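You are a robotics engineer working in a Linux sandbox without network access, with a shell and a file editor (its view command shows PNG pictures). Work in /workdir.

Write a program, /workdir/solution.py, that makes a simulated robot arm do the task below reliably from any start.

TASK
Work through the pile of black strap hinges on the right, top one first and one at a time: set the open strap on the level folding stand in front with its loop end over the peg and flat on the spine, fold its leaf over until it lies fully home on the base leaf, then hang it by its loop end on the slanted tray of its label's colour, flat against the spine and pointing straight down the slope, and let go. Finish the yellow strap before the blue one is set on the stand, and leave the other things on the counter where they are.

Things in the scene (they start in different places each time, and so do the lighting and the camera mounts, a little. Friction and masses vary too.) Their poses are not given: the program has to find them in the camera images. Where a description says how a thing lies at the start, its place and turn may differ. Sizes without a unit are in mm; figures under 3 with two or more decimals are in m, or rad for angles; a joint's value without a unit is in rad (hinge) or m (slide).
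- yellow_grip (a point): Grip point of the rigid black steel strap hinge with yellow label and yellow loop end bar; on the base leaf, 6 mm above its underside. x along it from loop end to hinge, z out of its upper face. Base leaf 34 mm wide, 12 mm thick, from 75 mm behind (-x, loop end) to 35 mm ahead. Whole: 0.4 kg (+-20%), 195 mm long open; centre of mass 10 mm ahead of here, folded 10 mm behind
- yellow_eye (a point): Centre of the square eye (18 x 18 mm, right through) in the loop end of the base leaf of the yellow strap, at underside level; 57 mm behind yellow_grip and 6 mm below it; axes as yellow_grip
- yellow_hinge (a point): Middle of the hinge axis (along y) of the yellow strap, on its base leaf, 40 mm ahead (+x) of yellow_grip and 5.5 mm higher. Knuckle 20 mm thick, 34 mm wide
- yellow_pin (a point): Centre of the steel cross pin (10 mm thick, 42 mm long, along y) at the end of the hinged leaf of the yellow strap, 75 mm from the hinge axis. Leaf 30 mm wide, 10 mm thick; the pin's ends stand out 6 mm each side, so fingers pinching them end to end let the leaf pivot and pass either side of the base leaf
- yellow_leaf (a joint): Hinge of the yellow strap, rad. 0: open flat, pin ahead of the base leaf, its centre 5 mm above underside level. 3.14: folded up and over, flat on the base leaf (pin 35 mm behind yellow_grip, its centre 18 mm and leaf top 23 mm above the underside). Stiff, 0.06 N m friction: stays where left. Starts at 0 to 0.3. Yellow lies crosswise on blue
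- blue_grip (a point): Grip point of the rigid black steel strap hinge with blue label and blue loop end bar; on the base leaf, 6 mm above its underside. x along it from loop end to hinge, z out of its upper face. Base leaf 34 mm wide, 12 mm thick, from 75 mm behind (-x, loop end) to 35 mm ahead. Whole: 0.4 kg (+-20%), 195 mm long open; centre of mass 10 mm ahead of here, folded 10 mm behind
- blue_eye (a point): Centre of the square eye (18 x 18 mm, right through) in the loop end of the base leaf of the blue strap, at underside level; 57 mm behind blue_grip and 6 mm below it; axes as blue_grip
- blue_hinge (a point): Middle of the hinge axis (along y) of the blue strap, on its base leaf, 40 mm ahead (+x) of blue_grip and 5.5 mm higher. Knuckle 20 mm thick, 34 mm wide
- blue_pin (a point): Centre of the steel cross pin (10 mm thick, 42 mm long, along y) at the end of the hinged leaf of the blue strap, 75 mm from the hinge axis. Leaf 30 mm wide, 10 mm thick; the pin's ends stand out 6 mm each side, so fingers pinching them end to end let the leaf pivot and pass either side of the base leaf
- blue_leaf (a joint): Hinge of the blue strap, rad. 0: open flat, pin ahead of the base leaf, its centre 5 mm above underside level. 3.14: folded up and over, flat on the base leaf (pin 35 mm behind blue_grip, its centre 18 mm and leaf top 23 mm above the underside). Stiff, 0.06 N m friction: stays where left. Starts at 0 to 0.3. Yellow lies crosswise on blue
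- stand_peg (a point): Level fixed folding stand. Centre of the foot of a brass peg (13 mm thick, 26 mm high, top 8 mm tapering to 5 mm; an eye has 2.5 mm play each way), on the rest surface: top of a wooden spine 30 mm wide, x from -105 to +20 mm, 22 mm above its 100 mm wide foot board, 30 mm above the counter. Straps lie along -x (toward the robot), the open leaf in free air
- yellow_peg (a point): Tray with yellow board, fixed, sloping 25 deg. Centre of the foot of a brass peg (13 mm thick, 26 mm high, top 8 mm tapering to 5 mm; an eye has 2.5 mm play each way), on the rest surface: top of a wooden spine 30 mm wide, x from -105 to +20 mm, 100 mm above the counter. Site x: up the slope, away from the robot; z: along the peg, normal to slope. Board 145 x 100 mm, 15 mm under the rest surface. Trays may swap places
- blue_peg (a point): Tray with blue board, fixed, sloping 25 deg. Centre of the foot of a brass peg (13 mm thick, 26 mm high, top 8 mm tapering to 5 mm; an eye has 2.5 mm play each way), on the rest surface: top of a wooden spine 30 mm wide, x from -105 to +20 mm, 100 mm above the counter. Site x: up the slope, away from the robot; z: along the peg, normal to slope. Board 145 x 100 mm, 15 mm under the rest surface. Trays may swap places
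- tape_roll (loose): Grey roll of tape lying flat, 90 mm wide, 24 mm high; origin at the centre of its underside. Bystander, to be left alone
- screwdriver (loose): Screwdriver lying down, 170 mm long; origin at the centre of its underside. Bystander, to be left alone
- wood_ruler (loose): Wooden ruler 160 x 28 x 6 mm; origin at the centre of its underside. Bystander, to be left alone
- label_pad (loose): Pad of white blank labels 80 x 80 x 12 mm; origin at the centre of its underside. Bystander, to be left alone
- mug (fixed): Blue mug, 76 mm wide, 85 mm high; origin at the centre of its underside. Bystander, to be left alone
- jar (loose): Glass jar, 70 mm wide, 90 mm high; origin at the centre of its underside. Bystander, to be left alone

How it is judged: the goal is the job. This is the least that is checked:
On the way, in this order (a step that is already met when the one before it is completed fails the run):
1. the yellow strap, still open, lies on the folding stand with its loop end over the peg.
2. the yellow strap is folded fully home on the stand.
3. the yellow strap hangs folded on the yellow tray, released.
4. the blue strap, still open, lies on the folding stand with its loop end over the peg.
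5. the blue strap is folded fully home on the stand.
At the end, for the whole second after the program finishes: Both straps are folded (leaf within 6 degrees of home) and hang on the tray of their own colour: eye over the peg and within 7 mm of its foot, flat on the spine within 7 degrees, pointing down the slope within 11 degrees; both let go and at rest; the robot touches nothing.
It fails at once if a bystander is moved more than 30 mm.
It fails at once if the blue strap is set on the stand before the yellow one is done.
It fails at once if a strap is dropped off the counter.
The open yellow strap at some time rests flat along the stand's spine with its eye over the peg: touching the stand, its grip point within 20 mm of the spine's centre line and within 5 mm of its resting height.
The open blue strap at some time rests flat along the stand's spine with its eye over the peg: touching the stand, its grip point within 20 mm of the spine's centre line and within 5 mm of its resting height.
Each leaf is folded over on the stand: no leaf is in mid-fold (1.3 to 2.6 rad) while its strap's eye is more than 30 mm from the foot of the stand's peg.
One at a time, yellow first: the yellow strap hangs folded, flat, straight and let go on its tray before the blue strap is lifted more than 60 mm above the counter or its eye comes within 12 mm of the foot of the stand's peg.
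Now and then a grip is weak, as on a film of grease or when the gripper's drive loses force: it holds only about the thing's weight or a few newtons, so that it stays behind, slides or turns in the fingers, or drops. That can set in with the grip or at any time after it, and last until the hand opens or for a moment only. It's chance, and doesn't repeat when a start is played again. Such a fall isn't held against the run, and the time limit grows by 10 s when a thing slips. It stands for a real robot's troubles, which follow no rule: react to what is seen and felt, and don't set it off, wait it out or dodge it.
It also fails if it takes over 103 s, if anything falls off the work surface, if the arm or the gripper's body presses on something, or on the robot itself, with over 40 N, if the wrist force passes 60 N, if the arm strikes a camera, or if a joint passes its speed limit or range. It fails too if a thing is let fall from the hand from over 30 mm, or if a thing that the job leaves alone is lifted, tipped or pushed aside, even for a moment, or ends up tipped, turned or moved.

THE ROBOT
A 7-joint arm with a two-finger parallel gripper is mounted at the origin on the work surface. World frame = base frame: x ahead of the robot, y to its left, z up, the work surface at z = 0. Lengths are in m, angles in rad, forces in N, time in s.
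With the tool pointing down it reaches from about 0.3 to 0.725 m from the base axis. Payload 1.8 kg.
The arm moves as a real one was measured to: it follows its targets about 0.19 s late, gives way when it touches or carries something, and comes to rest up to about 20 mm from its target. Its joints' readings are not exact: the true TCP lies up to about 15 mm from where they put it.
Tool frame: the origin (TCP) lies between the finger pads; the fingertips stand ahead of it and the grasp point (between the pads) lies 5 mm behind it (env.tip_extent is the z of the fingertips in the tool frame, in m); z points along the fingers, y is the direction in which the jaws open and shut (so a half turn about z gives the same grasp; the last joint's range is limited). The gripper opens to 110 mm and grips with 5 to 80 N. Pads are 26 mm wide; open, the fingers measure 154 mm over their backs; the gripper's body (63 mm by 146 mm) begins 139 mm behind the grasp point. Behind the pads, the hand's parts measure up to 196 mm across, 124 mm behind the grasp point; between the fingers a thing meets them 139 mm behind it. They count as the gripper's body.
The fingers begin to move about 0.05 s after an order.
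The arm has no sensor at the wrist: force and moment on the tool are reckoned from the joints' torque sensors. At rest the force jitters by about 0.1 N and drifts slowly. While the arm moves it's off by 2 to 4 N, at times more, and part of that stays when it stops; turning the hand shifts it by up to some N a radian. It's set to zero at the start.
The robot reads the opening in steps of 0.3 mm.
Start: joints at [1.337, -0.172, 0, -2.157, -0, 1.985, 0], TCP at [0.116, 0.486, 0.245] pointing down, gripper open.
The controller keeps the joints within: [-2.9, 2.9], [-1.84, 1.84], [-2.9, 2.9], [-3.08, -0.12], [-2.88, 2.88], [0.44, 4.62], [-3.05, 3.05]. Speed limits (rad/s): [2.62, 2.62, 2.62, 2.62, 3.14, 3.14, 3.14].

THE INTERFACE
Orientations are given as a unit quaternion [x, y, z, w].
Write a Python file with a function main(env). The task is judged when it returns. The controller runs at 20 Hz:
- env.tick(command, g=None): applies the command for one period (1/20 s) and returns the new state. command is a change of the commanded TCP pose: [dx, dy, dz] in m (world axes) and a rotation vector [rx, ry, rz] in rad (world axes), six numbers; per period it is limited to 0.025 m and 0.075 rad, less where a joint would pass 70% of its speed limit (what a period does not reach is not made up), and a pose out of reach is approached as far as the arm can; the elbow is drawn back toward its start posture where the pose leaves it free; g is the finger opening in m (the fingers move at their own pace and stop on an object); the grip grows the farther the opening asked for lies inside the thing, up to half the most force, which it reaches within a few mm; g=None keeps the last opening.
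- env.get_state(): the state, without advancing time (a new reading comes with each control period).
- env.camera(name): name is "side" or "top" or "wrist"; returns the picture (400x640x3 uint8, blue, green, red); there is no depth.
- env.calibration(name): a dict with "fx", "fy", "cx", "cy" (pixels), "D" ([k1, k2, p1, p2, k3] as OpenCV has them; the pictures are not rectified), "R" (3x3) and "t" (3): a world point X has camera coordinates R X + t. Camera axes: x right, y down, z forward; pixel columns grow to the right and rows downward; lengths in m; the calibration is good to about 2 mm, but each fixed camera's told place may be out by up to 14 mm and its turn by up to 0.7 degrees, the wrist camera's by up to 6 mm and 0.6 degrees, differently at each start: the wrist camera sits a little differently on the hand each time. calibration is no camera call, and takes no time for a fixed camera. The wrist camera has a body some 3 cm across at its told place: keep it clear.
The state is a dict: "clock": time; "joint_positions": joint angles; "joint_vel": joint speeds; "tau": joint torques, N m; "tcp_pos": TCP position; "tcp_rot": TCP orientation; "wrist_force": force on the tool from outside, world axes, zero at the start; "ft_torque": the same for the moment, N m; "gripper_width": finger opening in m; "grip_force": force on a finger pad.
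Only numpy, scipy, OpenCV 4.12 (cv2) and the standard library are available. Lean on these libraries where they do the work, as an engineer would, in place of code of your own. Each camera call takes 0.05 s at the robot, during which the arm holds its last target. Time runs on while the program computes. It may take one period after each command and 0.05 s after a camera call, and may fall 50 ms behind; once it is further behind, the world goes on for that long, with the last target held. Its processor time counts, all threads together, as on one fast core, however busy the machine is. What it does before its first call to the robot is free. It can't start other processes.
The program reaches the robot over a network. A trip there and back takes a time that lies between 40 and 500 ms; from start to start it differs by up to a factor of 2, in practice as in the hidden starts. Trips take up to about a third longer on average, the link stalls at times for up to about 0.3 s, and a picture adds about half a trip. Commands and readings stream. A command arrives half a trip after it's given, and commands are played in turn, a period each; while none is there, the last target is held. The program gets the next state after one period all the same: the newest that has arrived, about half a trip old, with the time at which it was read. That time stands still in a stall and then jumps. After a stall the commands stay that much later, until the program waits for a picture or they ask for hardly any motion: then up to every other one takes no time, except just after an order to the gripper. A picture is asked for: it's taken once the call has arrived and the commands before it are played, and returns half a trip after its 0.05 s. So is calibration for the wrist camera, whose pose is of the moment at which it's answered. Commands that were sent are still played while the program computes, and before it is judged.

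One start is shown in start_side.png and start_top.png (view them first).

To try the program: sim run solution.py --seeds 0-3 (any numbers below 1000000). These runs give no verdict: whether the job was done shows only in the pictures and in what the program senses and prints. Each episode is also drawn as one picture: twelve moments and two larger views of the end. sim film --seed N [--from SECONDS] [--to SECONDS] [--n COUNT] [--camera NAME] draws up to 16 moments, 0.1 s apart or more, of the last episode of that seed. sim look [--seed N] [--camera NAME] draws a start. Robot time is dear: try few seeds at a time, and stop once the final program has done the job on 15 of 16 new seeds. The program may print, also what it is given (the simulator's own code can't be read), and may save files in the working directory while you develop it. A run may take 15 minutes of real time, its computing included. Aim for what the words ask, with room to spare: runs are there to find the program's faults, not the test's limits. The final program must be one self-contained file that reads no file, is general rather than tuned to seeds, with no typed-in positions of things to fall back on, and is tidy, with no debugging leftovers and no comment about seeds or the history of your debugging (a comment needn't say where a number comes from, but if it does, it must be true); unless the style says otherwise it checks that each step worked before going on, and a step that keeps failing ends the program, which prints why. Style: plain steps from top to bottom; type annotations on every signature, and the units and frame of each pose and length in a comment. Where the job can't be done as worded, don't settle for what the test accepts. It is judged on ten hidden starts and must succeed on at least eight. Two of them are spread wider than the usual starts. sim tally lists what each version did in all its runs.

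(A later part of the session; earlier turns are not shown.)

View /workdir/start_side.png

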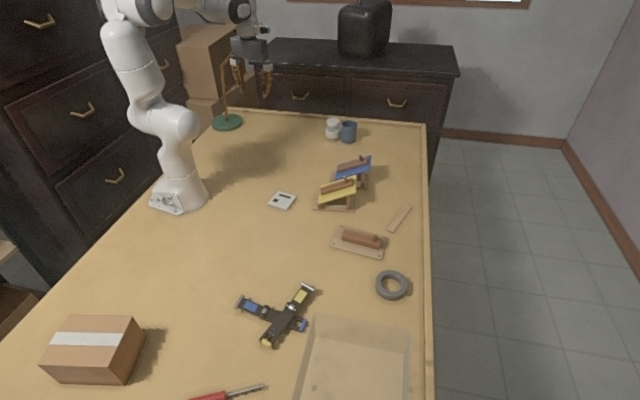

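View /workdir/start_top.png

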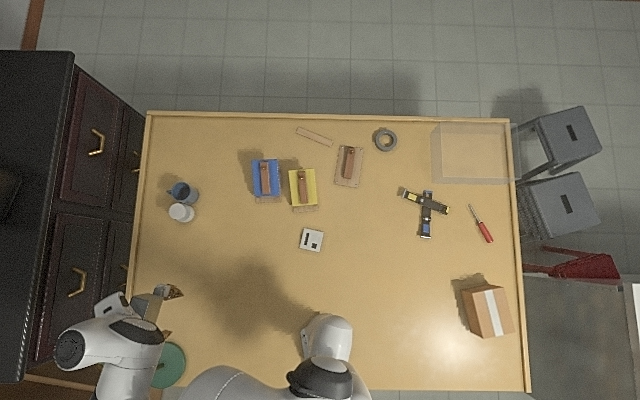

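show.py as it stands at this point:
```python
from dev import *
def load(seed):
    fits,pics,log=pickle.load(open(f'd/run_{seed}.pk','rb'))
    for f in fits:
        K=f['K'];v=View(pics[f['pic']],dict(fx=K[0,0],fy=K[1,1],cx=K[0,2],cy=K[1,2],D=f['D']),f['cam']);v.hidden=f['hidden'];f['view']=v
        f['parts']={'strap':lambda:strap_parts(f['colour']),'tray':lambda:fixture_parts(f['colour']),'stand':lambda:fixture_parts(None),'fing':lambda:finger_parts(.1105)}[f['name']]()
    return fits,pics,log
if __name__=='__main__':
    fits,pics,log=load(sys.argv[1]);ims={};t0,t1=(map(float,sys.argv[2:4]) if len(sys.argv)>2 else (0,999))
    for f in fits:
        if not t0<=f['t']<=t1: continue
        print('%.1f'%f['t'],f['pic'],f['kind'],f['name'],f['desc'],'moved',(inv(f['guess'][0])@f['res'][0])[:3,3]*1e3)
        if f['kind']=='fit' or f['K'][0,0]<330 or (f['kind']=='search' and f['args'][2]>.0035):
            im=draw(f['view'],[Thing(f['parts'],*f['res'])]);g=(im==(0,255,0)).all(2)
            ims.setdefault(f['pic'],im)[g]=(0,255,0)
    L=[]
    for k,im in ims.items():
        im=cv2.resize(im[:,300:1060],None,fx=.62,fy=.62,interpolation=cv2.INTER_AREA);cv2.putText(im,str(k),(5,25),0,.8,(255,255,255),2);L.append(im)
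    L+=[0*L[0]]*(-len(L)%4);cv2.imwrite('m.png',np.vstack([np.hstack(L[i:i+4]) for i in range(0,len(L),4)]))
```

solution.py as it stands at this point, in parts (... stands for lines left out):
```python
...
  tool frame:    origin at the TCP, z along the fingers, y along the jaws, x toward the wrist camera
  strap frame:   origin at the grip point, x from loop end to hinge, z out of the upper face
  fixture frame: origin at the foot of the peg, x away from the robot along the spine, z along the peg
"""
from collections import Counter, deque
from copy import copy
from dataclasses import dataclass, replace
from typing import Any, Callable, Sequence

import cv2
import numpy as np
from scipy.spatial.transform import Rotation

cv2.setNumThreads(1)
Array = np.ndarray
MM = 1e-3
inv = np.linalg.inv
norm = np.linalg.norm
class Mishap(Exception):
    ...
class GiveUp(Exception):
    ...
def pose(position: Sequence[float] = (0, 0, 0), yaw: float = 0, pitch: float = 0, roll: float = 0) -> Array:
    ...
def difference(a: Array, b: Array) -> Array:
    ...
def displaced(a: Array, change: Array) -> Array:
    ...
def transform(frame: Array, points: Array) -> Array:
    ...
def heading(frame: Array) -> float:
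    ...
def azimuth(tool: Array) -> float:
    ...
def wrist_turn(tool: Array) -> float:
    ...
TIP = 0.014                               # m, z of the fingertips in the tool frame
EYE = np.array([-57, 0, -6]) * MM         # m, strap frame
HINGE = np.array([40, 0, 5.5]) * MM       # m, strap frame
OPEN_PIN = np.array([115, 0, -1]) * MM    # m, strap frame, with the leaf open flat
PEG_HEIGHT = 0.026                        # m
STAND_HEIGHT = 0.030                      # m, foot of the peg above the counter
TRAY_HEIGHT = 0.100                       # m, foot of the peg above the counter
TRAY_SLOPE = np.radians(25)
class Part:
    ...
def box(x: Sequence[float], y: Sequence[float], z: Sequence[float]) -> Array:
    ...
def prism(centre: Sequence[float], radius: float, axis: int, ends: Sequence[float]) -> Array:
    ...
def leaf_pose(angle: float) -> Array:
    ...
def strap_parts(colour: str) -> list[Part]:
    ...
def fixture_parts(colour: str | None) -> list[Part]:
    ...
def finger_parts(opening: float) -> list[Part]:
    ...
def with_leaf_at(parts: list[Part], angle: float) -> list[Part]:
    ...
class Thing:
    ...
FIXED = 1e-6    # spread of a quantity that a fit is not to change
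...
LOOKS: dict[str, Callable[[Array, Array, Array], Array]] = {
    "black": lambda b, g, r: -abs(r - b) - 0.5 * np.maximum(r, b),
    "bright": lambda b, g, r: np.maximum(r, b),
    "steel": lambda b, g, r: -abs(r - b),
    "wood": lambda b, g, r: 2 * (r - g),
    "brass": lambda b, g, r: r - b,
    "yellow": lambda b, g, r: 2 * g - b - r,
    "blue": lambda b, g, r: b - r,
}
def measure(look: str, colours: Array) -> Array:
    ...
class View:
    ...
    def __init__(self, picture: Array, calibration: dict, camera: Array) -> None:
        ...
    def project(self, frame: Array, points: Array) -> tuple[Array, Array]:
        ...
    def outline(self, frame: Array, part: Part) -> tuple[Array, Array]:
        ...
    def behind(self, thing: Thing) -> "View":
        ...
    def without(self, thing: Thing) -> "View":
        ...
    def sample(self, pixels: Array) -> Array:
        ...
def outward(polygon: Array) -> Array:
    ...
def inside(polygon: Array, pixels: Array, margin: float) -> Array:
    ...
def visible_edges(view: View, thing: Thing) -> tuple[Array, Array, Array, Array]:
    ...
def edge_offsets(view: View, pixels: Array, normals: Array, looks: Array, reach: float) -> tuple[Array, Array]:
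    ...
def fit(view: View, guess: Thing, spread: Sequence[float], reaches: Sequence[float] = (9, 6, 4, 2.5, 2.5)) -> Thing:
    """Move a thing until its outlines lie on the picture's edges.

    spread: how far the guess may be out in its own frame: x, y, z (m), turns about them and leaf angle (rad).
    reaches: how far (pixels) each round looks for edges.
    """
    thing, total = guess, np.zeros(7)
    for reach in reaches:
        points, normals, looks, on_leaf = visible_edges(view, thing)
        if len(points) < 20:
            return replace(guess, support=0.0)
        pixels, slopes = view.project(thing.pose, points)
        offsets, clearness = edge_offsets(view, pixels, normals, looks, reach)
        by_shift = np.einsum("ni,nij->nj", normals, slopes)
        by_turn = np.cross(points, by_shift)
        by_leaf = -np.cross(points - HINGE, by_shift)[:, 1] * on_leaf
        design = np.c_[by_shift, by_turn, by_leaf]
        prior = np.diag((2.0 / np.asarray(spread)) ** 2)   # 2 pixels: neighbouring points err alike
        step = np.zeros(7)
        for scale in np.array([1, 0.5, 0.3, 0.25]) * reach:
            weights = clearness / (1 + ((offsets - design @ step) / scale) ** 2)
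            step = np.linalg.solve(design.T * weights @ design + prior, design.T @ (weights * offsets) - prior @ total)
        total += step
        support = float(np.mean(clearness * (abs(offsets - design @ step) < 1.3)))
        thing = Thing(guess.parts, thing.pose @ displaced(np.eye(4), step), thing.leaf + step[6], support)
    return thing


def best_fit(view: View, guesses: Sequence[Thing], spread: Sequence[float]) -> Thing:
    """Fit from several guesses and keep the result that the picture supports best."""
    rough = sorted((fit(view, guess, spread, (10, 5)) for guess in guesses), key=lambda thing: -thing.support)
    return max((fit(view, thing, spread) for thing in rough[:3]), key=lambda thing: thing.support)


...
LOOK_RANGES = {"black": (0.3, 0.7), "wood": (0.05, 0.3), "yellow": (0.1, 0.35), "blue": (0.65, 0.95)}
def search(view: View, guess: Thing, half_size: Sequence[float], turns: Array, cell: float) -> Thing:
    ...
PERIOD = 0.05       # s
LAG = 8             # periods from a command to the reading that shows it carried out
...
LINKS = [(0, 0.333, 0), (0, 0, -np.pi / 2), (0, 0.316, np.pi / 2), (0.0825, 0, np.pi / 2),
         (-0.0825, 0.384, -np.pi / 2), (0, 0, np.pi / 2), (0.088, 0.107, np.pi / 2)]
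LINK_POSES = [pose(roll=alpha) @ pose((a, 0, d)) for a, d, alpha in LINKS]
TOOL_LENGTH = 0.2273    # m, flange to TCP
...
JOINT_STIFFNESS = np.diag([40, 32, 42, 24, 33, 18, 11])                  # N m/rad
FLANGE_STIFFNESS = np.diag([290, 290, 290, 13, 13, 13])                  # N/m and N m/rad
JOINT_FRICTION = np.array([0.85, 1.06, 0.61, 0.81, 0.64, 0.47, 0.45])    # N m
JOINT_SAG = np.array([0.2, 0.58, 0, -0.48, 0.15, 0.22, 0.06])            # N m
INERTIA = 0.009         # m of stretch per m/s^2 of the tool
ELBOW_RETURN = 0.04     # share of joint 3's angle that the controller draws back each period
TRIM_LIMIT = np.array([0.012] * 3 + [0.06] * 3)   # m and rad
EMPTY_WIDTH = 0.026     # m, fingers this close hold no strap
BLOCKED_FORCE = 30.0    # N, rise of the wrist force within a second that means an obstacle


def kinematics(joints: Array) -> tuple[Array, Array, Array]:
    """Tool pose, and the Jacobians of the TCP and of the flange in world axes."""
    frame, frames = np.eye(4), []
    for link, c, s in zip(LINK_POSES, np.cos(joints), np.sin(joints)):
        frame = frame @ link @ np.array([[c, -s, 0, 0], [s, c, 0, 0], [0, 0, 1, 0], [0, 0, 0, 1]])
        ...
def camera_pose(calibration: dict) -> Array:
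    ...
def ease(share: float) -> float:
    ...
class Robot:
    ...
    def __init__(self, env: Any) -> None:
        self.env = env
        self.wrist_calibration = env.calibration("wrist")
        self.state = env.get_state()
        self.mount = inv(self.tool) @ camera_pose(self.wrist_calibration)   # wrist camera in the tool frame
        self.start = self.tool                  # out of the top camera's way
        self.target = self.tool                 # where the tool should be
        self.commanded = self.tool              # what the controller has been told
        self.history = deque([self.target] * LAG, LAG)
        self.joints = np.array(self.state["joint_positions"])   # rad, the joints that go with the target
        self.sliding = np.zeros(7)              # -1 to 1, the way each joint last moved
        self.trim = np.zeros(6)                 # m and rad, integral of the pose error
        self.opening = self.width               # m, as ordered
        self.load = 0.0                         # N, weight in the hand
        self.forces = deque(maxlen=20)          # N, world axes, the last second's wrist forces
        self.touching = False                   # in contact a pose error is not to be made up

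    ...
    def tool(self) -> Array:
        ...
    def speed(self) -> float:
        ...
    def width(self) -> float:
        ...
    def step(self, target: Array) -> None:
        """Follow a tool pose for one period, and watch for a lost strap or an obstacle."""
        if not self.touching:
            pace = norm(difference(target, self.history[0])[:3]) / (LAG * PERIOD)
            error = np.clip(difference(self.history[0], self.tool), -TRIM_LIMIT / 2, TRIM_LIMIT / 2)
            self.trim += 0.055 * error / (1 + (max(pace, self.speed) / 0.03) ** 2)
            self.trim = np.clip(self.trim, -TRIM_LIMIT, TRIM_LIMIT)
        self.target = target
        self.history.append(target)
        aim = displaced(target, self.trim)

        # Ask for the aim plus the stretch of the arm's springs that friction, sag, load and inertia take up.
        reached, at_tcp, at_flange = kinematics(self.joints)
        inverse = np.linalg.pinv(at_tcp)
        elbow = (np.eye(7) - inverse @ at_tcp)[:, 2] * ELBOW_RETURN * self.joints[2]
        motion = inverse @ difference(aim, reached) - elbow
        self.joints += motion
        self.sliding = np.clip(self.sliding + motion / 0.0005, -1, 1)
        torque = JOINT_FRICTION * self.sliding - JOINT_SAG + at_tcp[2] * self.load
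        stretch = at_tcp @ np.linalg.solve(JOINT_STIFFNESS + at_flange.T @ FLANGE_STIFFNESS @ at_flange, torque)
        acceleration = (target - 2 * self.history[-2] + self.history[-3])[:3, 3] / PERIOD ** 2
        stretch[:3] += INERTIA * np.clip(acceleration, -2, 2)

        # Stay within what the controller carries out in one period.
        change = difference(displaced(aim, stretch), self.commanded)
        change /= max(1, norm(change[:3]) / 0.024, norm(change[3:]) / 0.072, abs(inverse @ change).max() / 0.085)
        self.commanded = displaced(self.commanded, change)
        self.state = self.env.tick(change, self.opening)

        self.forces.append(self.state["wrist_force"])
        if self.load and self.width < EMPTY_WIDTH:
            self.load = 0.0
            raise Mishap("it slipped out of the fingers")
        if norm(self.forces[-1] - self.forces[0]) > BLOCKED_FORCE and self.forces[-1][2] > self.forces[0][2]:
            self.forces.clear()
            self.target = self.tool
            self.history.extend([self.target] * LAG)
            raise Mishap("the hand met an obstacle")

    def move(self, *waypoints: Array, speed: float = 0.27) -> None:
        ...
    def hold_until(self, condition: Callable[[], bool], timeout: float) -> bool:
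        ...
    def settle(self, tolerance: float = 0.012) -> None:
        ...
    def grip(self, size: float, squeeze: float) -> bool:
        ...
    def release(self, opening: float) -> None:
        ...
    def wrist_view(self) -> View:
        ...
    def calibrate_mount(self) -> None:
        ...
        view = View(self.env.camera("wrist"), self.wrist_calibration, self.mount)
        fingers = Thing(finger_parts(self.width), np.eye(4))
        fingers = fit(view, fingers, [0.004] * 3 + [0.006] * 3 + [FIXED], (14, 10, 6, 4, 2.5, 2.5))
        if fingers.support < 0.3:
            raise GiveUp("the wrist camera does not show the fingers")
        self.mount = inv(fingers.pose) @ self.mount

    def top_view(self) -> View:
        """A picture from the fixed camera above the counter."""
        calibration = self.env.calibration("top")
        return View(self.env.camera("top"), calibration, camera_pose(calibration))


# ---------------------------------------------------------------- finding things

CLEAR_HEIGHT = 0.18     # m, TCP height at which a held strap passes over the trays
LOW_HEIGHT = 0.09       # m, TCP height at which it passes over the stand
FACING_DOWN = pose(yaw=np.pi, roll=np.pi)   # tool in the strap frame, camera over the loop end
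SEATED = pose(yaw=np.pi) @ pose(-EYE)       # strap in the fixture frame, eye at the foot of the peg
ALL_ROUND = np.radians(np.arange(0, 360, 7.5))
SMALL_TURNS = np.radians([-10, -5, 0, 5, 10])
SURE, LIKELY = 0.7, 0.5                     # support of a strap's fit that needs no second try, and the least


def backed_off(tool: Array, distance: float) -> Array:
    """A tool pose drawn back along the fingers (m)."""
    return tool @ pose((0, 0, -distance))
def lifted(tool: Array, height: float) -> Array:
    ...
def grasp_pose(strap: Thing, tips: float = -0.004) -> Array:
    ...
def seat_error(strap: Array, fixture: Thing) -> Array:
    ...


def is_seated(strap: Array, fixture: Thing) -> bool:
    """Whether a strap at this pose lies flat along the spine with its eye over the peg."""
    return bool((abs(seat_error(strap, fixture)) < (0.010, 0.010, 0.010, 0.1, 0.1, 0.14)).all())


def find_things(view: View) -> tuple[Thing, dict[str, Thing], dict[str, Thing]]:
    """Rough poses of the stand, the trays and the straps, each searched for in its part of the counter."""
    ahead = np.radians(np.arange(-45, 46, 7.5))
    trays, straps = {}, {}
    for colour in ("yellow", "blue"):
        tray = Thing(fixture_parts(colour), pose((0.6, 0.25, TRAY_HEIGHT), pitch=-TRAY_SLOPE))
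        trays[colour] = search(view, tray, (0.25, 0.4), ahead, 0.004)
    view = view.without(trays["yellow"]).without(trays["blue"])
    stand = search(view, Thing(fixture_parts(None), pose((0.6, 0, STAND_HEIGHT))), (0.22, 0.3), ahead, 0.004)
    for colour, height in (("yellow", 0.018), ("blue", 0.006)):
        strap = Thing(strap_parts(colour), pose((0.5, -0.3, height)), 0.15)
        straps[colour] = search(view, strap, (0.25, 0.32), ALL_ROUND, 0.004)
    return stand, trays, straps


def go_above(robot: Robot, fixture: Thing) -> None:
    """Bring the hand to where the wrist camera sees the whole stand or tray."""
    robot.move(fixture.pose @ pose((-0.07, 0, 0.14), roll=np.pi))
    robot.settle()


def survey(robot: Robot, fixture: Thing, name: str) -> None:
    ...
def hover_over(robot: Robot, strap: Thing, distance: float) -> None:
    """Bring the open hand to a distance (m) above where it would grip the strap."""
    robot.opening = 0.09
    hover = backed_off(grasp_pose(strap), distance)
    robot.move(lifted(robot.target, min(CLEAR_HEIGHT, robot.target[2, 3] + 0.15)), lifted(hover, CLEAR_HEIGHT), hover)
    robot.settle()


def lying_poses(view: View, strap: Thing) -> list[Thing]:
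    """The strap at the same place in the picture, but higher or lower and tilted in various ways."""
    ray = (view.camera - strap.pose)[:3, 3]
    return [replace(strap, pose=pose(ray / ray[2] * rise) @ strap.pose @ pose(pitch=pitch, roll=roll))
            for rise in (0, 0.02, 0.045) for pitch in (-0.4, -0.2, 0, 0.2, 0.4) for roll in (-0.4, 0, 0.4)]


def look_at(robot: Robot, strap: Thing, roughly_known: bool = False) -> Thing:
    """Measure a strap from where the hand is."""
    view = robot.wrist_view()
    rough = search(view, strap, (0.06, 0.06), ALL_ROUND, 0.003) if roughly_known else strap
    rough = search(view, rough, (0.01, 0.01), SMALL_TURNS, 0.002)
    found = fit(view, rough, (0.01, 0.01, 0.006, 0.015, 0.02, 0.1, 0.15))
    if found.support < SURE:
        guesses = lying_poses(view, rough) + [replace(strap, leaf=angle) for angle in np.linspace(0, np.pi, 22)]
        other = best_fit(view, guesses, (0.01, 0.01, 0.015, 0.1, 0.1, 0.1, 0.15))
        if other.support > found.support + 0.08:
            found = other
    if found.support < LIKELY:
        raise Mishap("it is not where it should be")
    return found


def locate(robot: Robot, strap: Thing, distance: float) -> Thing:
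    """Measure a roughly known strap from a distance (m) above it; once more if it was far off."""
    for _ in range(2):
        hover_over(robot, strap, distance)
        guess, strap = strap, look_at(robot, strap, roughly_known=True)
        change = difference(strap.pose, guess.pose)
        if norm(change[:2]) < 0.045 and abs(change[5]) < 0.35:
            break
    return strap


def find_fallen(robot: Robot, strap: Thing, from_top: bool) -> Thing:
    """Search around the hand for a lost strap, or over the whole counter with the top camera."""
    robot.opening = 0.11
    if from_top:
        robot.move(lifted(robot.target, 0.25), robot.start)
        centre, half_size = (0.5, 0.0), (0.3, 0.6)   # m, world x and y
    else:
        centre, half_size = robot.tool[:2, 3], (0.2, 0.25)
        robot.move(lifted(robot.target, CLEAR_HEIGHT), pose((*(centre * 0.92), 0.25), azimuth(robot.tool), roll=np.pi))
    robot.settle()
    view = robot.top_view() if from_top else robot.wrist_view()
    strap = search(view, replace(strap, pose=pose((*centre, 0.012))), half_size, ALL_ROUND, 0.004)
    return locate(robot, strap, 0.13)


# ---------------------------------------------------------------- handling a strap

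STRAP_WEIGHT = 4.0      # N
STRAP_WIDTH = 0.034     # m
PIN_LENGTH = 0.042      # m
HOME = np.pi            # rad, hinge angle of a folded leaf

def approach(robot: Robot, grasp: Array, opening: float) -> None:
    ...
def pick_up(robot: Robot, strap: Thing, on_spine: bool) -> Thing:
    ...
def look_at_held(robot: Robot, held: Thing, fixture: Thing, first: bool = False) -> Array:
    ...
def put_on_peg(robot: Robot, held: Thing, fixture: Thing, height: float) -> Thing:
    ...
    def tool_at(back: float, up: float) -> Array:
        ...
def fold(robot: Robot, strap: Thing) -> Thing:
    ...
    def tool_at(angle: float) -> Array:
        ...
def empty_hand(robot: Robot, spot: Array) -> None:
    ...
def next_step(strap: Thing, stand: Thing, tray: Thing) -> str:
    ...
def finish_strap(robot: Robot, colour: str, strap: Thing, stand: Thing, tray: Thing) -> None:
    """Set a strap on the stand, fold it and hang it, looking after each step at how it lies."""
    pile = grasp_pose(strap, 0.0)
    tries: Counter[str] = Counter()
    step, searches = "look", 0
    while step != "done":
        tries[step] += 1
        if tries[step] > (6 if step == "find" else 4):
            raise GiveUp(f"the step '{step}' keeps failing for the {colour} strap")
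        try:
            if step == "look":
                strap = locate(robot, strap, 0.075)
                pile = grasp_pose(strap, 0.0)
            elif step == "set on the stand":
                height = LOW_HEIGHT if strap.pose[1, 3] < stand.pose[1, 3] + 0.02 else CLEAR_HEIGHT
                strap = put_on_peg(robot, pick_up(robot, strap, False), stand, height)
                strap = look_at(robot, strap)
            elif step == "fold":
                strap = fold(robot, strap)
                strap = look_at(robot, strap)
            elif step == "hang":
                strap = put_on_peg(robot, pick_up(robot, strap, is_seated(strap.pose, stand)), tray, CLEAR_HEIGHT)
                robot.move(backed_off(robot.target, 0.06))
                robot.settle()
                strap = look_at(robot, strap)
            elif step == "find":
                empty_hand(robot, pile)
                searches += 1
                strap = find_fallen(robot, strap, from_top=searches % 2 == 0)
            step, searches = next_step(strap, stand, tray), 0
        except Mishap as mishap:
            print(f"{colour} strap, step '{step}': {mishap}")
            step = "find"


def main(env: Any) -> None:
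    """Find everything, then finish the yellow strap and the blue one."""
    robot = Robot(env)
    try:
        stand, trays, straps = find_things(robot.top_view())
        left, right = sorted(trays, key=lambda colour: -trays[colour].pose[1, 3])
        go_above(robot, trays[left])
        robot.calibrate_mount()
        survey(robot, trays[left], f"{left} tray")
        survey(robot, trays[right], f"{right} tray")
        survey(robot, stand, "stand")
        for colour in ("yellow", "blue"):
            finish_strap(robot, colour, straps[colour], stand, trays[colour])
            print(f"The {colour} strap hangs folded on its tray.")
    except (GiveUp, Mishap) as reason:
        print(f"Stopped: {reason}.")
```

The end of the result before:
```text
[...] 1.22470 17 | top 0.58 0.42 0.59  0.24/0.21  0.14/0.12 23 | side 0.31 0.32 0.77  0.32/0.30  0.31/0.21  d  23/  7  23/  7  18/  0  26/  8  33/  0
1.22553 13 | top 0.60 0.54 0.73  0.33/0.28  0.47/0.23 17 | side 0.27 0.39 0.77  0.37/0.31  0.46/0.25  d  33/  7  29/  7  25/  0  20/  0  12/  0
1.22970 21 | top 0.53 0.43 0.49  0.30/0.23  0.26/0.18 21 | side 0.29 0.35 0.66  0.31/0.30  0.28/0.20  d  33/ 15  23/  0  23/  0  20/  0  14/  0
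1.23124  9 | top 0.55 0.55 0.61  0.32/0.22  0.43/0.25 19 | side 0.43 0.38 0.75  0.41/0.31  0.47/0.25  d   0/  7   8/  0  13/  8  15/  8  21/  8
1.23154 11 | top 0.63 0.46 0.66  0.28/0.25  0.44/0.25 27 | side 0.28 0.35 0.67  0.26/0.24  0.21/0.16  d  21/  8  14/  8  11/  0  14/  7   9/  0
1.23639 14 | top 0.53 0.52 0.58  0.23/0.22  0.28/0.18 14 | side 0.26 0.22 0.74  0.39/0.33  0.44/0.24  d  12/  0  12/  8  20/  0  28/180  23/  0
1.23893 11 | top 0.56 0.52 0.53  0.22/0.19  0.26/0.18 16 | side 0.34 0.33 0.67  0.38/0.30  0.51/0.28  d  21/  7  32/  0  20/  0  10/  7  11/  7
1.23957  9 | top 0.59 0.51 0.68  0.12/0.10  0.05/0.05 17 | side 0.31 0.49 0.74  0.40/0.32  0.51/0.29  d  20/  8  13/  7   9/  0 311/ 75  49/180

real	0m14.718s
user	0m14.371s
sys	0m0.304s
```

```bash
cd /workdir; python3 - <<'E'
import pickle,numpy as np
for s in range(25):
    try: log=pickle.load(open(f'd/run_{s}.pk','rb'))[2]
    except Exception as e: print(s,e);continue
    if 'touch' not in log[0]: continue
    F=np.array([l['wrist_force'] for l in log]);T=np.array([l['touch'] for l in log]);t=np.array([l['clock'] for l in log])
    f=np.where(T,-99,F[:,2]);g=np.where(T,F[:,2],-99)
    print(s,'free %.1f at %.1f  touch %.1f at %.1f  xy %.1f'%(f.max(),t[f.argmax()],g.max(),t[g.argmax()],np.linalg.norm(F[:,:2],axis=1).max()))
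E
```

```bash
cd /workdir; for s in 17 19; do python3 show.py $s 20 70 | cut -c1-150; cp m.png m$s.png; done
```

```text
0 free 4.8 at 68.3  touch 8.4 at 67.5  xy 16.7
1 free 4.7 at 45.4  touch 11.5 at 39.1  xy 17.2
2 free 3.9 at 45.2  touch 8.2 at 36.9  xy 12.5
3 free 6.3 at 36.7  touch 8.9 at 57.5  xy 11.9
4 free 4.9 at 12.5  touch 11.9 at 32.7  xy 12.7
5 free 6.7 at 35.1  touch 21.1 at 33.9  xy 19.1
6 free 3.6 at 63.3  touch 5.6 at 33.8  xy 10.5
7 free 7.2 at 32.3  touch 9.7 at 31.3  xy 13.7
8 free 1.8 at 10.1  touch 15.6 at 63.4  xy 20.9
9 free 8.7 at 32.2  touch 11.6 at 31.2  xy 16.9
10 free 3.0 at 8.7  touch 12.7 at 30.7  xy 12.8
11 free 3.6 at 41.8  touch 10.7 at 36.5  xy 15.2
12 free 4.4 at 13.3  touch 10.3 at 32.2  xy 12.3
13 free 2.1 at 19.8  touch 10.3 at 32.0  xy 15.7
14 free 2.5 at 8.7  touch 6.9 at 31.2  xy 9.1
15 free 3.5 at 10.9  touch 11.3 at 39.0  xy 12.4
16 free 4.0 at 35.5  touch 6.7 at 32.7  xy 10.8
17 free 5.4 at 63.8  touch 7.3 at 25.9  xy 6.7
18 free 4.8 at 39.1  touch 17.1 at 46.1  xy 11.7
19 free 7.6 at 59.8  touch 12.3 at 70.4  xy 8.7
20 free 6.8 at 60.9  touch -99.0 at 0.4  xy 11.4
21 free 42.6 at 45.2  touch 39.0 at 44.7  xy 21.5
22 free 3.8 at 13.4  touch 4.7 at 33.8  xy 5.3
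23 free 4.0 at 28.5  touch 8.9 at 25.8  xy 13.0
24 free 32.9 at 41.9  touch 22.2 at 40.2  xy 30.0
```

```text
20.6 9 fit strap [ 571.7 -119.4   41.6] [-168.8   -0.5   -0.7] leaf 0.18 sup 0.88 moved [-1.6 -0.1  1.1]
20.6 9 fit stand [ 625.6 -107.8   34.8] [11.1 -0.1  0.5] leaf 0.00 sup 0.70 moved [-0.4  1.3 -0. ]
21.1 10 search strap [ 569.7 -118.9   40.7] [-168.9    0.1   -0.5] leaf 0.18 sup 0.64 moved [0. 0. 0.]
21.1 10 fit strap [ 571.5 -119.3   39.7] [-168.6    0.3   -0.2] leaf 0.15 sup 0.88 moved [-1.7  0.8 -1. ]
26.6 11 search strap [ 571.5 -117.3   39.7] [-168.6    0.3   -0.2] leaf 3.14 sup 0.60 moved [-0.4 -2.  -0. ]
26.6 11 fit strap [ 571.  -117.8   37. ] [-169.6    0.6   -0. ] leaf 3.14 sup 0.83 moved [ 0.6  0.3 -2.7]
30.9 12 fit strap [606.3 150.  112. ] [-178.6   23.8    0.7] leaf 3.15 sup 0.84 moved [-0.5 -0.  -0.7]
30.9 12 search tray [699.2 151.8 104.8] [  1.3 -24.9  -0.6] leaf 0.00 sup 0.31 moved [-2.7  1.6  1.3]
30.9 12 fit tray [699.7 151.3 103.8] [  1.5 -24.9  -0.7] leaf 0.00 sup 0.71 moved [ 0.1 -0.5 -1.1]
35.1 13 search strap [631.9 133.5  12. ] [0. 0. 0.] leaf 3.14 sup 0.43 moved [ -4. -16.   0.]
39.7 14 search strap [667.9 145.5  12. ] [0. 0. 0.] leaf 3.14 sup 0.49 moved [36. 12.  0.]
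39.7 14 search strap [667.9 144.6  12. ] [5. 0. 0.] leaf 3.14 sup 0.48 moved [-0.  -0.9  0. ]
39.7 14 fit strap [665.5 147.4  16.1] [6.6 0.1 0.1] leaf 3.00 sup 0.39 moved [-2.2  3.   4.1]
39.7 14 fit strap [634.7 141.8  79.5] [ 3.   6.3 -0.2] leaf 3.09 sup 0.56 moved [ -4.4 -29.1  69.3]
48.2 15 fit strap [604.4 147.6 114.6] [-178.6   27.2    0.2] leaf 3.08 sup 0.27 moved [-2.6  1.8  1. ]
48.2 15 fit strap [592.8 147.7 110.2] [-174.1   -2.2   -0.1] leaf 3.14 sup 0.60 moved [12.3 -0.3  1.4]
56.4 16 search strap [ 420.2 -392.4   12. ] [-112.5    0.     0. ] leaf 3.09 sup 0.49 moved [14.4 24.3  0. ]
60.2 17 search strap [ 423.2 -392.4   12. ] [-112.5    0.     0. ] leaf 3.09 sup 0.56 moved [-1.1  2.8  0. ]
60.2 17 search strap [ 421.2 -392.4   12. ] [-112.5    0.     0. ] leaf 3.09 sup 0.59 moved [ 0.8 -1.8  0. ]
60.2 17 fit strap [ 422.3 -392.6   19.4] [-111.9   -0.5   -0.1] leaf 3.24 sup 0.80 moved [-0.2  1.   7.4]
67.1 18 search strap [ 421.5 -396.5   12. ] [-112.5    0.     0. ] leaf 3.24 sup 0.56 moved [-9.6 -7.7  0. ]
20.9 9 fit strap [487.3  62.9  38.8] [-177.6    0.4    0.1] leaf 0.08 sup 0.86 moved [ 1.2  0.  -1.2]
20.9 9 fit stand [545.8  66.8  34.6] [ 2.3  0.1 -0.1] leaf 0.00 sup 0.73 moved [-0.7  1.2  0.1]
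21.6 10 search strap [488.9  62.6  40.6] [-177.7   -0.1    0.1] leaf 0.08 sup 0.63 moved [ 0.1  2.  -0. ]
21.6 10 fit strap [487.4  63.   36.7] [-177.5    0.6    0.2] leaf 0.04 sup 0.83 moved [ 1.4 -0.5 -3.9]
27.2 11 search strap [489.4  63.   36.7] [-177.5    0.6    0.2] leaf 3.14 sup 0.62 moved [-2.   0.1 -0. ]
27.2 11 fit strap [489.5  62.4  36. ] [-175.8    0.7    0.2] leaf 3.14 sup 0.77 moved [-0.1  0.5 -0.7]
31.3 12 fit strap [509.3 375.5 113.2] [179.4  24.8   0.1] leaf 3.13 sup 0.91 moved [-0.8  0.2  2.5]
31.3 12 search tray [606.5 374.3 103.4] [ -0.9 -24.8   0.1] leaf 0.00 sup 0.41 moved [-2.7 -0.   1.3]
31.3 12 fit tray [607.3 375.4 102.2] [ -0.9 -24.9   0. ] leaf 0.00 sup 0.71 moved [ 0.1  1.1 -1.4]
35.1 13 search strap [547.4 360.1  12. ] [0. 0. 0.] leaf 3.14 sup 0.48 moved [  4. -16.   0.]
39.3 14 search strap [574.4 372.1  12. ] [0. 0. 0.] leaf 3.14 sup 0.48 moved [27. 12.  0.]
39.3 14 search strap [574.3 371.2  12. ] [5. 0. 0.] leaf 3.14 sup 0.49 moved [-0.  -0.9  0. ]
39.3 14 fit strap [576.  374.2  15.6] [4.2 0.  0.1] leaf 3.12 sup 0.47 moved [1.9 2.8 3.6]
39.3 14 fit strap [545.4 367.4  74.1] [ 1.3 -4.3 -0.5] leaf 2.97 sup 0.52 moved [ -2.6 -27.9  62.6]
42.6 15 search strap [563.  423.1  12. ] [-22.5   0.    0. ] leaf 3.14 sup 0.18 moved [ 63.  423.1   0. ]
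45.7 16 search strap [530.3 389.7  12. ] [90.  0.  0.] leaf 3.14 sup 0.21 moved [-17.4 -43.4   0. ]
45.7 16 search strap [530.3 387.7  12. ] [90.  0.  0.] leaf 3.14 sup 0.20 moved [-2.  0.  0.]
45.7 16 fit strap [528.4 390.3  12.9] [91.7  0.2 -0. ] leaf 3.20 sup 0.20 moved [2.6 1.9 0.9]
45.7 16 fit strap [561.9 432.1  18.8] [ -5.5   0.1 -12.6] leaf 2.90 sup 0.25 moved [ 43.5 -24.8 -22.5]
49.5 17 search strap [543. 347.  12.] [-7.5  0.   0. ] leaf 3.14 sup 0.43 moved [-12.1 -77.7   0. ]
53.9 18 search strap [576.1 372.7  12. ] [-0.  0.  0.] leaf 3.14 sup 0.51 moved [29.5 29.8  0. ]
53.9 18 search strap [574.1 370.7  12. ] [-0.  0.  0.] leaf 3.14 sup 0.49 moved [-2. -2.  0.]
53.9 18 fit strap [577.3 367.9  16.2] [-1.8 -0.1 -0.3] leaf 3.15 sup 0.44 moved [ 3.3 -2.8  4.2]
53.9 18 fit strap [564.3 367.9  55.1] [ 0.7 17.9 -5.9] leaf 3.38 sup 0.56 moved [  7.8 -19.5  39. ]
65.4 19 fit strap [510.4 377.3 110.8] [180.   28.   -0.3] leaf 3.37 sup 0.25 moved [ 0.2 -0.3 -1.3]
65.4 19 fit strap [533.  378.1 107.3] [-176.2   51.3    2.8] leaf 3.02 sup 0.32 moved [-18.2  -0.8 -13.8]
```

```bash
cd /workdir; cat > dev8.py <<'E'
from show import *
from collections import defaultdict
N=defaultdict(list)
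for s in range(11,25):
    for f in load(s)[0]:
        if f['kind']=='fit':
            n=len(visible_edges(f['view'],Thing(f['parts'],*f['res']))[0]);N[f['name'],len(f['hidden'])].append(n)
            if f['name']=='strap' and n<150: print(s,f['t'],n,f['desc'])
for k in N: print(k,np.percentile(N[k],[0,5,50,100]))
E
OMP_NUM_THREADS=1 python3 dev8.py
```

```text
17 48.2167 149 [592.8 147.7 110.2] [-174.1   -2.2   -0.1] leaf 3.14 sup 0.60
18 41.6833 148 [403.9 111.6 107.4] [-179.    24.8    0.1] leaf 3.14 sup 0.89
18 44.2833 149 [438.3 113.  112.6] [-178.1   25.4    0.9] leaf 3.14 sup 0.88
19 39.3417 147 [576.  374.2  15.6] [4.2 0.  0.1] leaf 3.12 sup 0.47
19 45.7083 128 [528.4 390.3  12.9] [91.7  0.2 -0. ] leaf 3.20 sup 0.20
19 53.8833 128 [577.3 367.9  16.2] [-1.8 -0.1 -0.3] leaf 3.15 sup 0.44
19 53.8833 143 [564.3 367.9  55.1] [ 0.7 17.9 -5.9] leaf 3.38 sup 0.56
19 79.2083 140 [ 494.  -429.7   24. ] [-109.9    1.3   -0.2] leaf 2.71 sup 0.74
19 84.8917 149 [463.8  63.5  82.8] [-177.8   -0.7    0.7] leaf 2.69 sup 0.83
19 86.1 148 [490.   62.8  75.1] [-177.7   -0.3    0.5] leaf 2.68 sup 0.89
19 87.6917 147 [490.9  63.8  41. ] [-177.6    0.2    0.4] leaf 2.68 sup 0.81
20 11.0667 120 [ 737.  -238.3   18. ] [-110.7   -0.     0. ] leaf 0.17 sup 0.09
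20 11.0667 128 [ 740.6 -241.6   29.4] [-109.3   26.7    5.5] leaf 0.30 sup 0.14
20 18.4083 38 [555.3 -83.6  12.5] [-10.1  -0.   -0. ] leaf 0.18 sup 0.17
20 18.4083 23 [594.1 -91.2  55.3] [-10.  -22.4  -1.9] leaf 0.14 sup 0.75
20 25.55 8 [ 658.7 -173.6   55.3] [ 52.5 -22.4  -1.9] leaf 0.14 sup 0.00
20 25.55 74 [ 675.2 -142.2  104.3] [ 51.2 -35.2  -0.5] leaf 0.17 sup 0.05
20 35.05 135 [580.  467.4  11. ] [46.3 -0.  -0. ] leaf 0.15 sup 0.16
20 35.05 109 [597.  464.   52.1] [ 37.4 -21.4 -29.7] leaf 0.11 sup 0.25
20 42.225 97 [592.7 353.2  10.1] [-125.6    0.1   -0. ] leaf 0.07 sup 0.08
20 42.225 42 [596.6 328.7  -2. ] [-167.8    0.8   -2.9] leaf 1.65 sup 0.30
20 50.925 112 [575.8 483.4  12.2] [153.3   0.   -0. ] leaf 0.14 sup 0.18
20 50.925 71 [568.4 487.1  20.5] [154.1  12.8  26.8] leaf 0.33 sup 0.37
20 58.5583 121 [596.7 486.7  11.8] [104.4   0.1   0. ] leaf 0.13 sup 0.07
20 58.5583 82 [615.8 490.1  50.5] [93.6 31.3 12.1] leaf 0.15 sup 0.36
20 67.2917 8 [619.3 487.1  12. ] [165.   0.   0.] leaf 0.15 sup 0.00
20 67.2917 62 [629.6 460.4  57.1] [164.9   8.6  27.2] leaf 0.56 sup 0.47
21 34.9917 142 [409.2  98.   -0.9] [118.7   1.7 -32.5] leaf 3.19 sup 0.63
21 38.5417 145 [490.   85.8   0.2] [ 27.9   4.1 -32.3] leaf 3.23 sup 0.08
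21 38.5417 104 [405.2 109.5  -9.7] [119.4   0.9 -70.2] leaf 3.12 sup 0.76
21 52.6417 136 [482.5  75.9  12.7] [16.3  0.1  0.1] leaf 3.08 sup 0.12
21 61.925 135 [478.6  76.   11.6] [24.9 -0.1 -0. ] leaf 3.08 sup 0.16
21 61.925 112 [485.5 109.4 -22.7] [176.7  10.1  -6.7] leaf 2.28 sup 0.24
21 68.45 134 [479.2  78.3  12.9] [22.1  0.1  0.1] leaf 2.99 sup 0.14
21 68.45 137 [484.6  74.7  12.8] [-7.  -4.2 -0. ] leaf 3.00 sup 0.25
21 74.7833 129 [479.5  72.2  13. ] [16.6  0.1  0. ] leaf 3.06 sup 0.11
21 74.7833 129 [484.1 109.5 -10.3] [175.7   5.3  -3.5] leaf 2.12 sup 0.21
21 80.9917 133 [481.9  73.4  13.6] [16.   0.1  0.1] leaf 3.01 sup 0.16
21 80.9917 134 [483.5  74.5  12. ] [-7.5  4.3 -1. ] leaf 3.08 sup 0.31
22 43.2417 148 [599.  298.2  86.1] [174.9  27.4   0.8] leaf 3.15 sup 0.73
('fing', 0) [189.  190.3 198.5 218. ]
('tray', 4) [195. 195. 196. 198.]
('stand', 4) [135.  137.6 140.  141. ]
('strap', 4) [  8.  104.5 167.  265. ]
('stand', 13) [33.  34.1 42.  73. ]
('tray', 13) [ 59.   62.2  77.  134. ]
```

```bash
cd /workdir; python3 - <<'E'
import re
def sub(f,a,b):
    s=open(f).read();assert s.count(a)==1,(f,a,s.count(a));open(f,'w').write(s.replace(a,b))
sub('part1.py','''        support = float(np.mean(clearness * (abs(offsets - design @ step) < 1.3)))
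''','''        confirmed = clearness @ (abs(offsets - design @ step) < 1.3)
        support = float(confirmed / max(len(points), 7 * len(guess.parts)))   # a glimpse proves little
''')
sub('part1.py','''def best_fit(view''','''def likeliest(things: Iterable[Thing]) -> Thing:
    """The one with the most support."""
    return max(things, key=lambda thing: thing.support)


def best_fit(view''')
sub('part1.py','''    return max((fit(view, thing, spread) for thing in rough[:3]), key=lambda thing: thing.support)''','''    return likeliest(fit(view, thing, spread) for thing in rough[:3])''')
sub('part1.py','Callable, Sequence','Callable, Iterable, Sequence')
sub('part2.py','''BLOCKED_FORCE = 30.0    # N, rise of the wrist force within a second that means an obstacle
''','''LIGHT_FORCE = 16.0      # N, upward wrist force that means an obstacle where no contact is meant
FIRM_FORCE = 30.0       # N, the same where contact is meant
''')
sub('part2.py','''        self.forces = deque(maxlen=20)          # N, world axes, the last second's wrist forces
''','')
sub('part2.py','''        self.state = self.env.tick(change, self.opening)

        self.forces.append(self.state["wrist_force"])
''','''        force_before = self.state["wrist_force"][2]
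        self.state = self.env.tick(change, self.opening)

''')
sub('part2.py','''        if norm(self.forces[-1] - self.forces[0]) > BLOCKED_FORCE and self.forces[-1][2] > self.forces[0][2]:
            self.forces.clear()
            self.target = self.tool
''','''        limit = FIRM_FORCE if self.touching or force_before > LIGHT_FORCE else LIGHT_FORCE
        if force_before <= limit < self.state["wrist_force"][2]:
            self.target, self.trim = self.tool, np.zeros(6)
''')
s=open('part2.py').read();i=s.index('    def top_view')
open('part2.py','w').write(s[:i]+'''    def fixed_views(self) -> list[View]:
        """Pictures from both fixed cameras, with their haze taken off."""
        views = []
        for name in ("top", "side"):
            picture, calibration = self.env.camera(name), self.env.calibration(name)
            darkest = np.percentile(picture[::4, ::4], 1)
            views.append(View(np.maximum(picture - darkest, 0), calibration, camera_pose(calibration)))
        return views
''')
s=open('part3.py').read();i=s.index('def find_things');j=s.index('def go_above')
s=s[:i]+'''def find_things(views: list[View]) -> tuple[Thing, dict[str, Thing], dict[str, Thing]]:
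    """Rough poses of the stand, the trays and the straps, each from the fixed camera that shows it best.

    The trays are searched for to the left, the stand in front and the pile to the right.
    """
    trays, straps = {}, {}
    for colour in ("yellow", "blue"):
        tray = Thing(fixture_parts(colour), pose((0.6, 0.25, TRAY_HEIGHT), pitch=-TRAY_SLOPE))
        trays[colour] = likeliest(search(view, tray, (0.25, 0.45), AHEAD, 0.004) for view in views)
    views = [view.without(trays["yellow"]).without(trays["blue"]) for view in views]
    stand = Thing(fixture_parts(None), pose((0.6, 0, STAND_HEIGHT)))
    stand = likeliest(search(view, stand, (0.22, 0.3), AHEAD, 0.004) for view in views)
    strap = Thing(strap_parts("yellow"), pose((0.5, -0.3, 0.018)), 0.15)
    straps["yellow"] = likeliest(search(view, strap, (0.25, 0.35), ALL_ROUND, 0.004) for view in views)
    strap = Thing(strap_parts("blue"), pose((*straps["yellow"].pose[:2, 3], 0.006)), 0.15)
    straps["blue"] = likeliest(search(view, strap, (0.12, 0.12), ALL_ROUND, 0.004) for view in views)
    return stand, trays, straps


'''+s[j:]
i=s.index('def lying_poses');j=s.index('def locate')
s=s[:i]+'''def lying_poses(view: View, strap: Thing) -> list[Thing]:
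    """The strap near the same place in the picture, at the heights that match best and tilted in various ways."""
    ray = (view.camera - strap.pose)[:3, 3]
    level = []
    for height in (0.012, 0.03, 0.055, 0.08):   # m
        position = strap.pose[:3, 3] + ray / ray[2] * (height - strap.pose[2, 3])
        guess = replace(strap, pose=pose(position, heading(strap.pose)))
        level.append(search(view, guess, (0.03, 0.03), ALL_ROUND, 0.003))
    tilts = [pose(pitch=pitch, roll=roll) for pitch in (-0.4, -0.2, 0, 0.2, 0.4) for roll in (-0.4, 0, 0.4)]
    tilts += [pose(roll=-1.4), pose(roll=1.4)]
    level.sort(key=lambda thing: -thing.support)
    return [replace(thing, pose=thing.pose @ tilt) for thing in level[:2] for tilt in tilts]


def look_at(robot: Robot, strap: Thing, roughly_known: bool = False) -> Thing:
    """Measure a strap from where the hand is."""
    view = robot.wrist_view()
    rough = search(view, strap, (0.06, 0.06), ALL_ROUND, 0.003) if roughly_known else strap
    rough = search(view, rough, (0.01, 0.01), SMALL_TURNS, 0.002)
    found = fit(view, rough, (0.01, 0.01, 0.006, 0.015, 0.02, 0.1, 0.15))
    if found.support < SURE:
        guesses = lying_poses(view, rough) + [replace(strap, leaf=angle) for angle in np.linspace(0, np.pi, 22)]
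        other = best_fit(view, guesses, (0.01, 0.01, 0.015, 0.1, 0.1, 0.1, 0.15))
        if other.support > found.support + 0.08:
            found = other
    if found.support < LIKELY:
        raise Mishap("it is not where it should be")
    if abs(found.pose[2, 1]) > np.sin(np.radians(45)):
        raise Mishap("it lies on its side")
    return found


'''+s[j:]
i=s.index('def find_fallen');j=s.index('# ---------------------------------------------------------------- handling')
s=s[:i]+'''def find_fallen(robot: Robot, strap: Thing, fixtures: Sequence[Thing], everywhere: bool) -> Thing:
    """Search the fixtures and the counter for a lost strap: around the hand, or with the fixed cameras."""
    robot.opening = 0.11
    if everywhere:
        robot.move(lifted(robot.target, 0.25), robot.start)
        centre, half_size = (0.5, 0.0), (0.25, 0.6)   # m, world x and y
    else:
        centre, half_size = robot.tool[:2, 3], (0.2, 0.25)
        robot.move(lifted(robot.target, CLEAR_HEIGHT), pose((*(centre * 0.92), 0.25), azimuth(robot.tool), roll=np.pi))
    robot.settle()
    found = []
    for view in robot.fixed_views() if everywhere else [robot.wrist_view()]:
        found.append(search(view, replace(strap, pose=pose((*centre, 0.012))), half_size, ALL_ROUND, 0.004))
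        found += [search(view, replace(strap, pose=fixture.pose @ SEATED), (0.04, 0.04), AHEAD, 0.004)
                  for fixture in fixtures]
    return locate(robot, likeliest(found), 0.13)


'''+s[j:]
open('part3.py','w').write(s)
sub('part3.py','SMALL_TURNS = np','AHEAD = np.radians(np.arange(-45, 46, 7.5))\nSMALL_TURNS = np')
sub('part3.py','find_fallen(robot, strap, from_top=searches % 2 == 0)','find_fallen(robot, strap, (stand, tray), everywhere=searches % 2 == 0)')
sub('part3.py','robot.top_view()','robot.fixed_views()')
E
cat part1.py part2.py part3.py > solution.py
cat > dev9.py <<'E'
from show import *
import solution as S
def sv(v):
    w=S.View.__new__(S.View);w.__dict__.update(v.__dict__);return w
class R:
    def wrist_view(s): return s.v
for s in range(12,25):
    if s==20: continue
    fits=load(s)[0];fx={}
    for f in fits:
        if f['kind']=='fit' and f['name'] in('stand','tray') and f['colour']!='blue': fx[f['name']]=S.Thing(f['parts'],f['res'][0])
        if f['kind']=='search' and f['name']=='strap' and f['t']>14 and 'tray' in fx:
            g=S.Thing(f['parts'],*f['guess']);v=sv(f['view'])
            if tuple(f['args'][0])==(.2,.25):
                print(s,'%.1f'%f['t'],'wide',f['desc'],'| seated',['%.2f'%S.search(v,replace(g,pose=x.pose@S.SEATED),(.04,.04),S.AHEAD,.004).support for x in fx.values()],list(fx))
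            if tuple(f['args'][0])==(.06,.06):
                r=R();r.v=v;t=time.time()
                try: o=desc(S.look_at(r,g,True))
                except S.Mishap as e: o=e
                print(s,'%.1f'%f['t'],'  look',o,'%.1fs'%(time.time()-t))
E
OMP_NUM_THREADS=1 python3 dev9.py
```

```text
14 15.9 wide [ 583.1 -110.6   12. ] [180.   0.   0.] leaf 0.13 sup 0.44 | seated ['0.14', '0.34'] ['tray', 'stand']
15 21.7 wide [ 523.1 -102.4   12. ] [-172.5    0.     0. ] leaf 0.13 sup 0.46 | seated ['0.08', '0.45'] ['tray', 'stand']
16 16.5 wide [ 452.8 -388.    12. ] [97.5  0.   0. ] leaf 0.00 sup 0.36 | seated ['0.02', '0.02'] ['tray', 'stand']
16 37.2 wide [620.3 -80.9  12. ] [180.   0.   0.] leaf 3.15 sup 0.50 | seated ['0.02', '0.43'] ['tray', 'stand']
17 35.1 wide [631.9 133.5  12. ] [0. 0. 0.] leaf 3.14 sup 0.43 | seated ['0.30', '0.06'] ['tray', 'stand']
17 39.7   look [635.  141.8  78.9] [ 2.9  6.2 -0.3] leaf 3.09 sup 0.55 0.9s
17 56.4 wide [ 420.2 -392.4   12. ] [-112.5    0.     0. ] leaf 3.09 sup 0.49 | seated ['0.01', '0.02'] ['tray', 'stand']
17 60.2   look [ 422.3 -392.6   19.4] [-111.9   -0.5   -0.1] leaf 3.24 sup 0.80 0.1s
17 67.1 wide [ 421.5 -396.5   12. ] [-112.5    0.     0. ] leaf 3.24 sup 0.56 | seated ['0.01', '0.02'] ['tray', 'stand']
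17 70.6   look [ 425.5 -395.3   16.9] [-110.3   -0.3   -0. ] leaf 3.33 sup 0.76 0.1s
18 33.5 wide [336.3  51.4  12. ] [135.   0.   0.] leaf 3.14 sup 0.52 | seated ['0.13', '0.04'] ['tray', 'stand']
18 36.0   look [335.1  61.8   7.2] [134.6   0.3  -0.1] leaf 3.15 sup 0.91 0.1s
19 35.1 wide [547.4 360.1  12. ] [0. 0. 0.] leaf 3.14 sup 0.48 | seated ['0.35', '0.08'] ['tray', 'stand']
19 39.3   look it is not where it should be 0.9s
19 45.7   look [564.1 354.1  39.1] [-8.5 20.4  1.7] leaf 3.33 sup 0.63 0.8s
19 49.5 wide [543. 347.  12.] [-7.5  0.   0. ] leaf 3.14 sup 0.43 | seated ['0.33', '0.08'] ['tray', 'stand']
19 53.9   look [564.3 367.9  55.1] [ 0.7 17.9 -5.9] leaf 3.38 sup 0.56 0.8s
19 75.8 wide [ 485.8 -439.8   12. ] [-112.5    0.     0. ] leaf 3.38 sup 0.29 | seated ['0.01', '0.06'] ['tray', 'stand']
19 79.2   look [ 494.  -429.7   24. ] [-109.9    1.3   -0.2] leaf 2.71 sup 0.74 0.8s
21 30.4 wide [471.5  69.3  12. ] [22.5  0.   0. ] leaf 3.14 sup 0.18 | seated ['0.15', '0.02'] ['tray', 'stand']
21 35.0   look it lies on its side 0.9s
21 38.5   look it lies on its side 0.7s
21 48.0 wide [486.   70.9  12. ] [15.  0.  0.] leaf 3.12 sup 0.24 | seated ['0.23', '0.05'] ['tray', 'stand']
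21 52.6   look it is not where it should be 1.0s
21 61.9   look it is not where it should be 1.0s
21 63.9 wide [478.4  70.5  12. ] [0. 0. 0.] leaf 3.12 sup 0.26 | seated ['0.20', '0.03'] ['tray', 'stand']
21 68.5   look it is not where it should be 1.0s
21 74.8   look it is not where it should be 0.9s
21 76.6 wide [477.8  72.1  12. ] [0. 0. 0.] leaf 3.12 sup 0.26 | seated ['0.20', '0.02'] ['tray', 'stand']
21 81.0   look it is not where it should be 1.0s
23 30.1 wide [505.   49.6  12. ] [180.   0.   0.] leaf 3.14 sup 0.54 | seated ['0.07', '0.53'] ['tray', 'stand']
23 31.7   look [506.5  57.1  33.8] [179.7  -0.2   0. ] leaf 3.12 sup 0.85 0.1s
24 33.0 wide [429.1 354.8  12. ] [157.5   0.    0. ] leaf 3.14 sup 0.47 | seated ['0.21', '0.04'] ['tray', 'stand']
24 35.8   look [425.7 355.7   7.3] [155.9   0.2  -0.1] leaf 3.13 sup 0.90 0.1s
24 45.3 wide [425.7 344.5  12. ] [157.5   0.    0. ] leaf 3.13 sup 0.57 | seated ['0.19', '0.02'] ['tray', 'stand']
24 47.8   look [424.5 348.4   7.4] [154.6   0.3  -0.1] leaf 3.13 sup 0.92 0.1s
```

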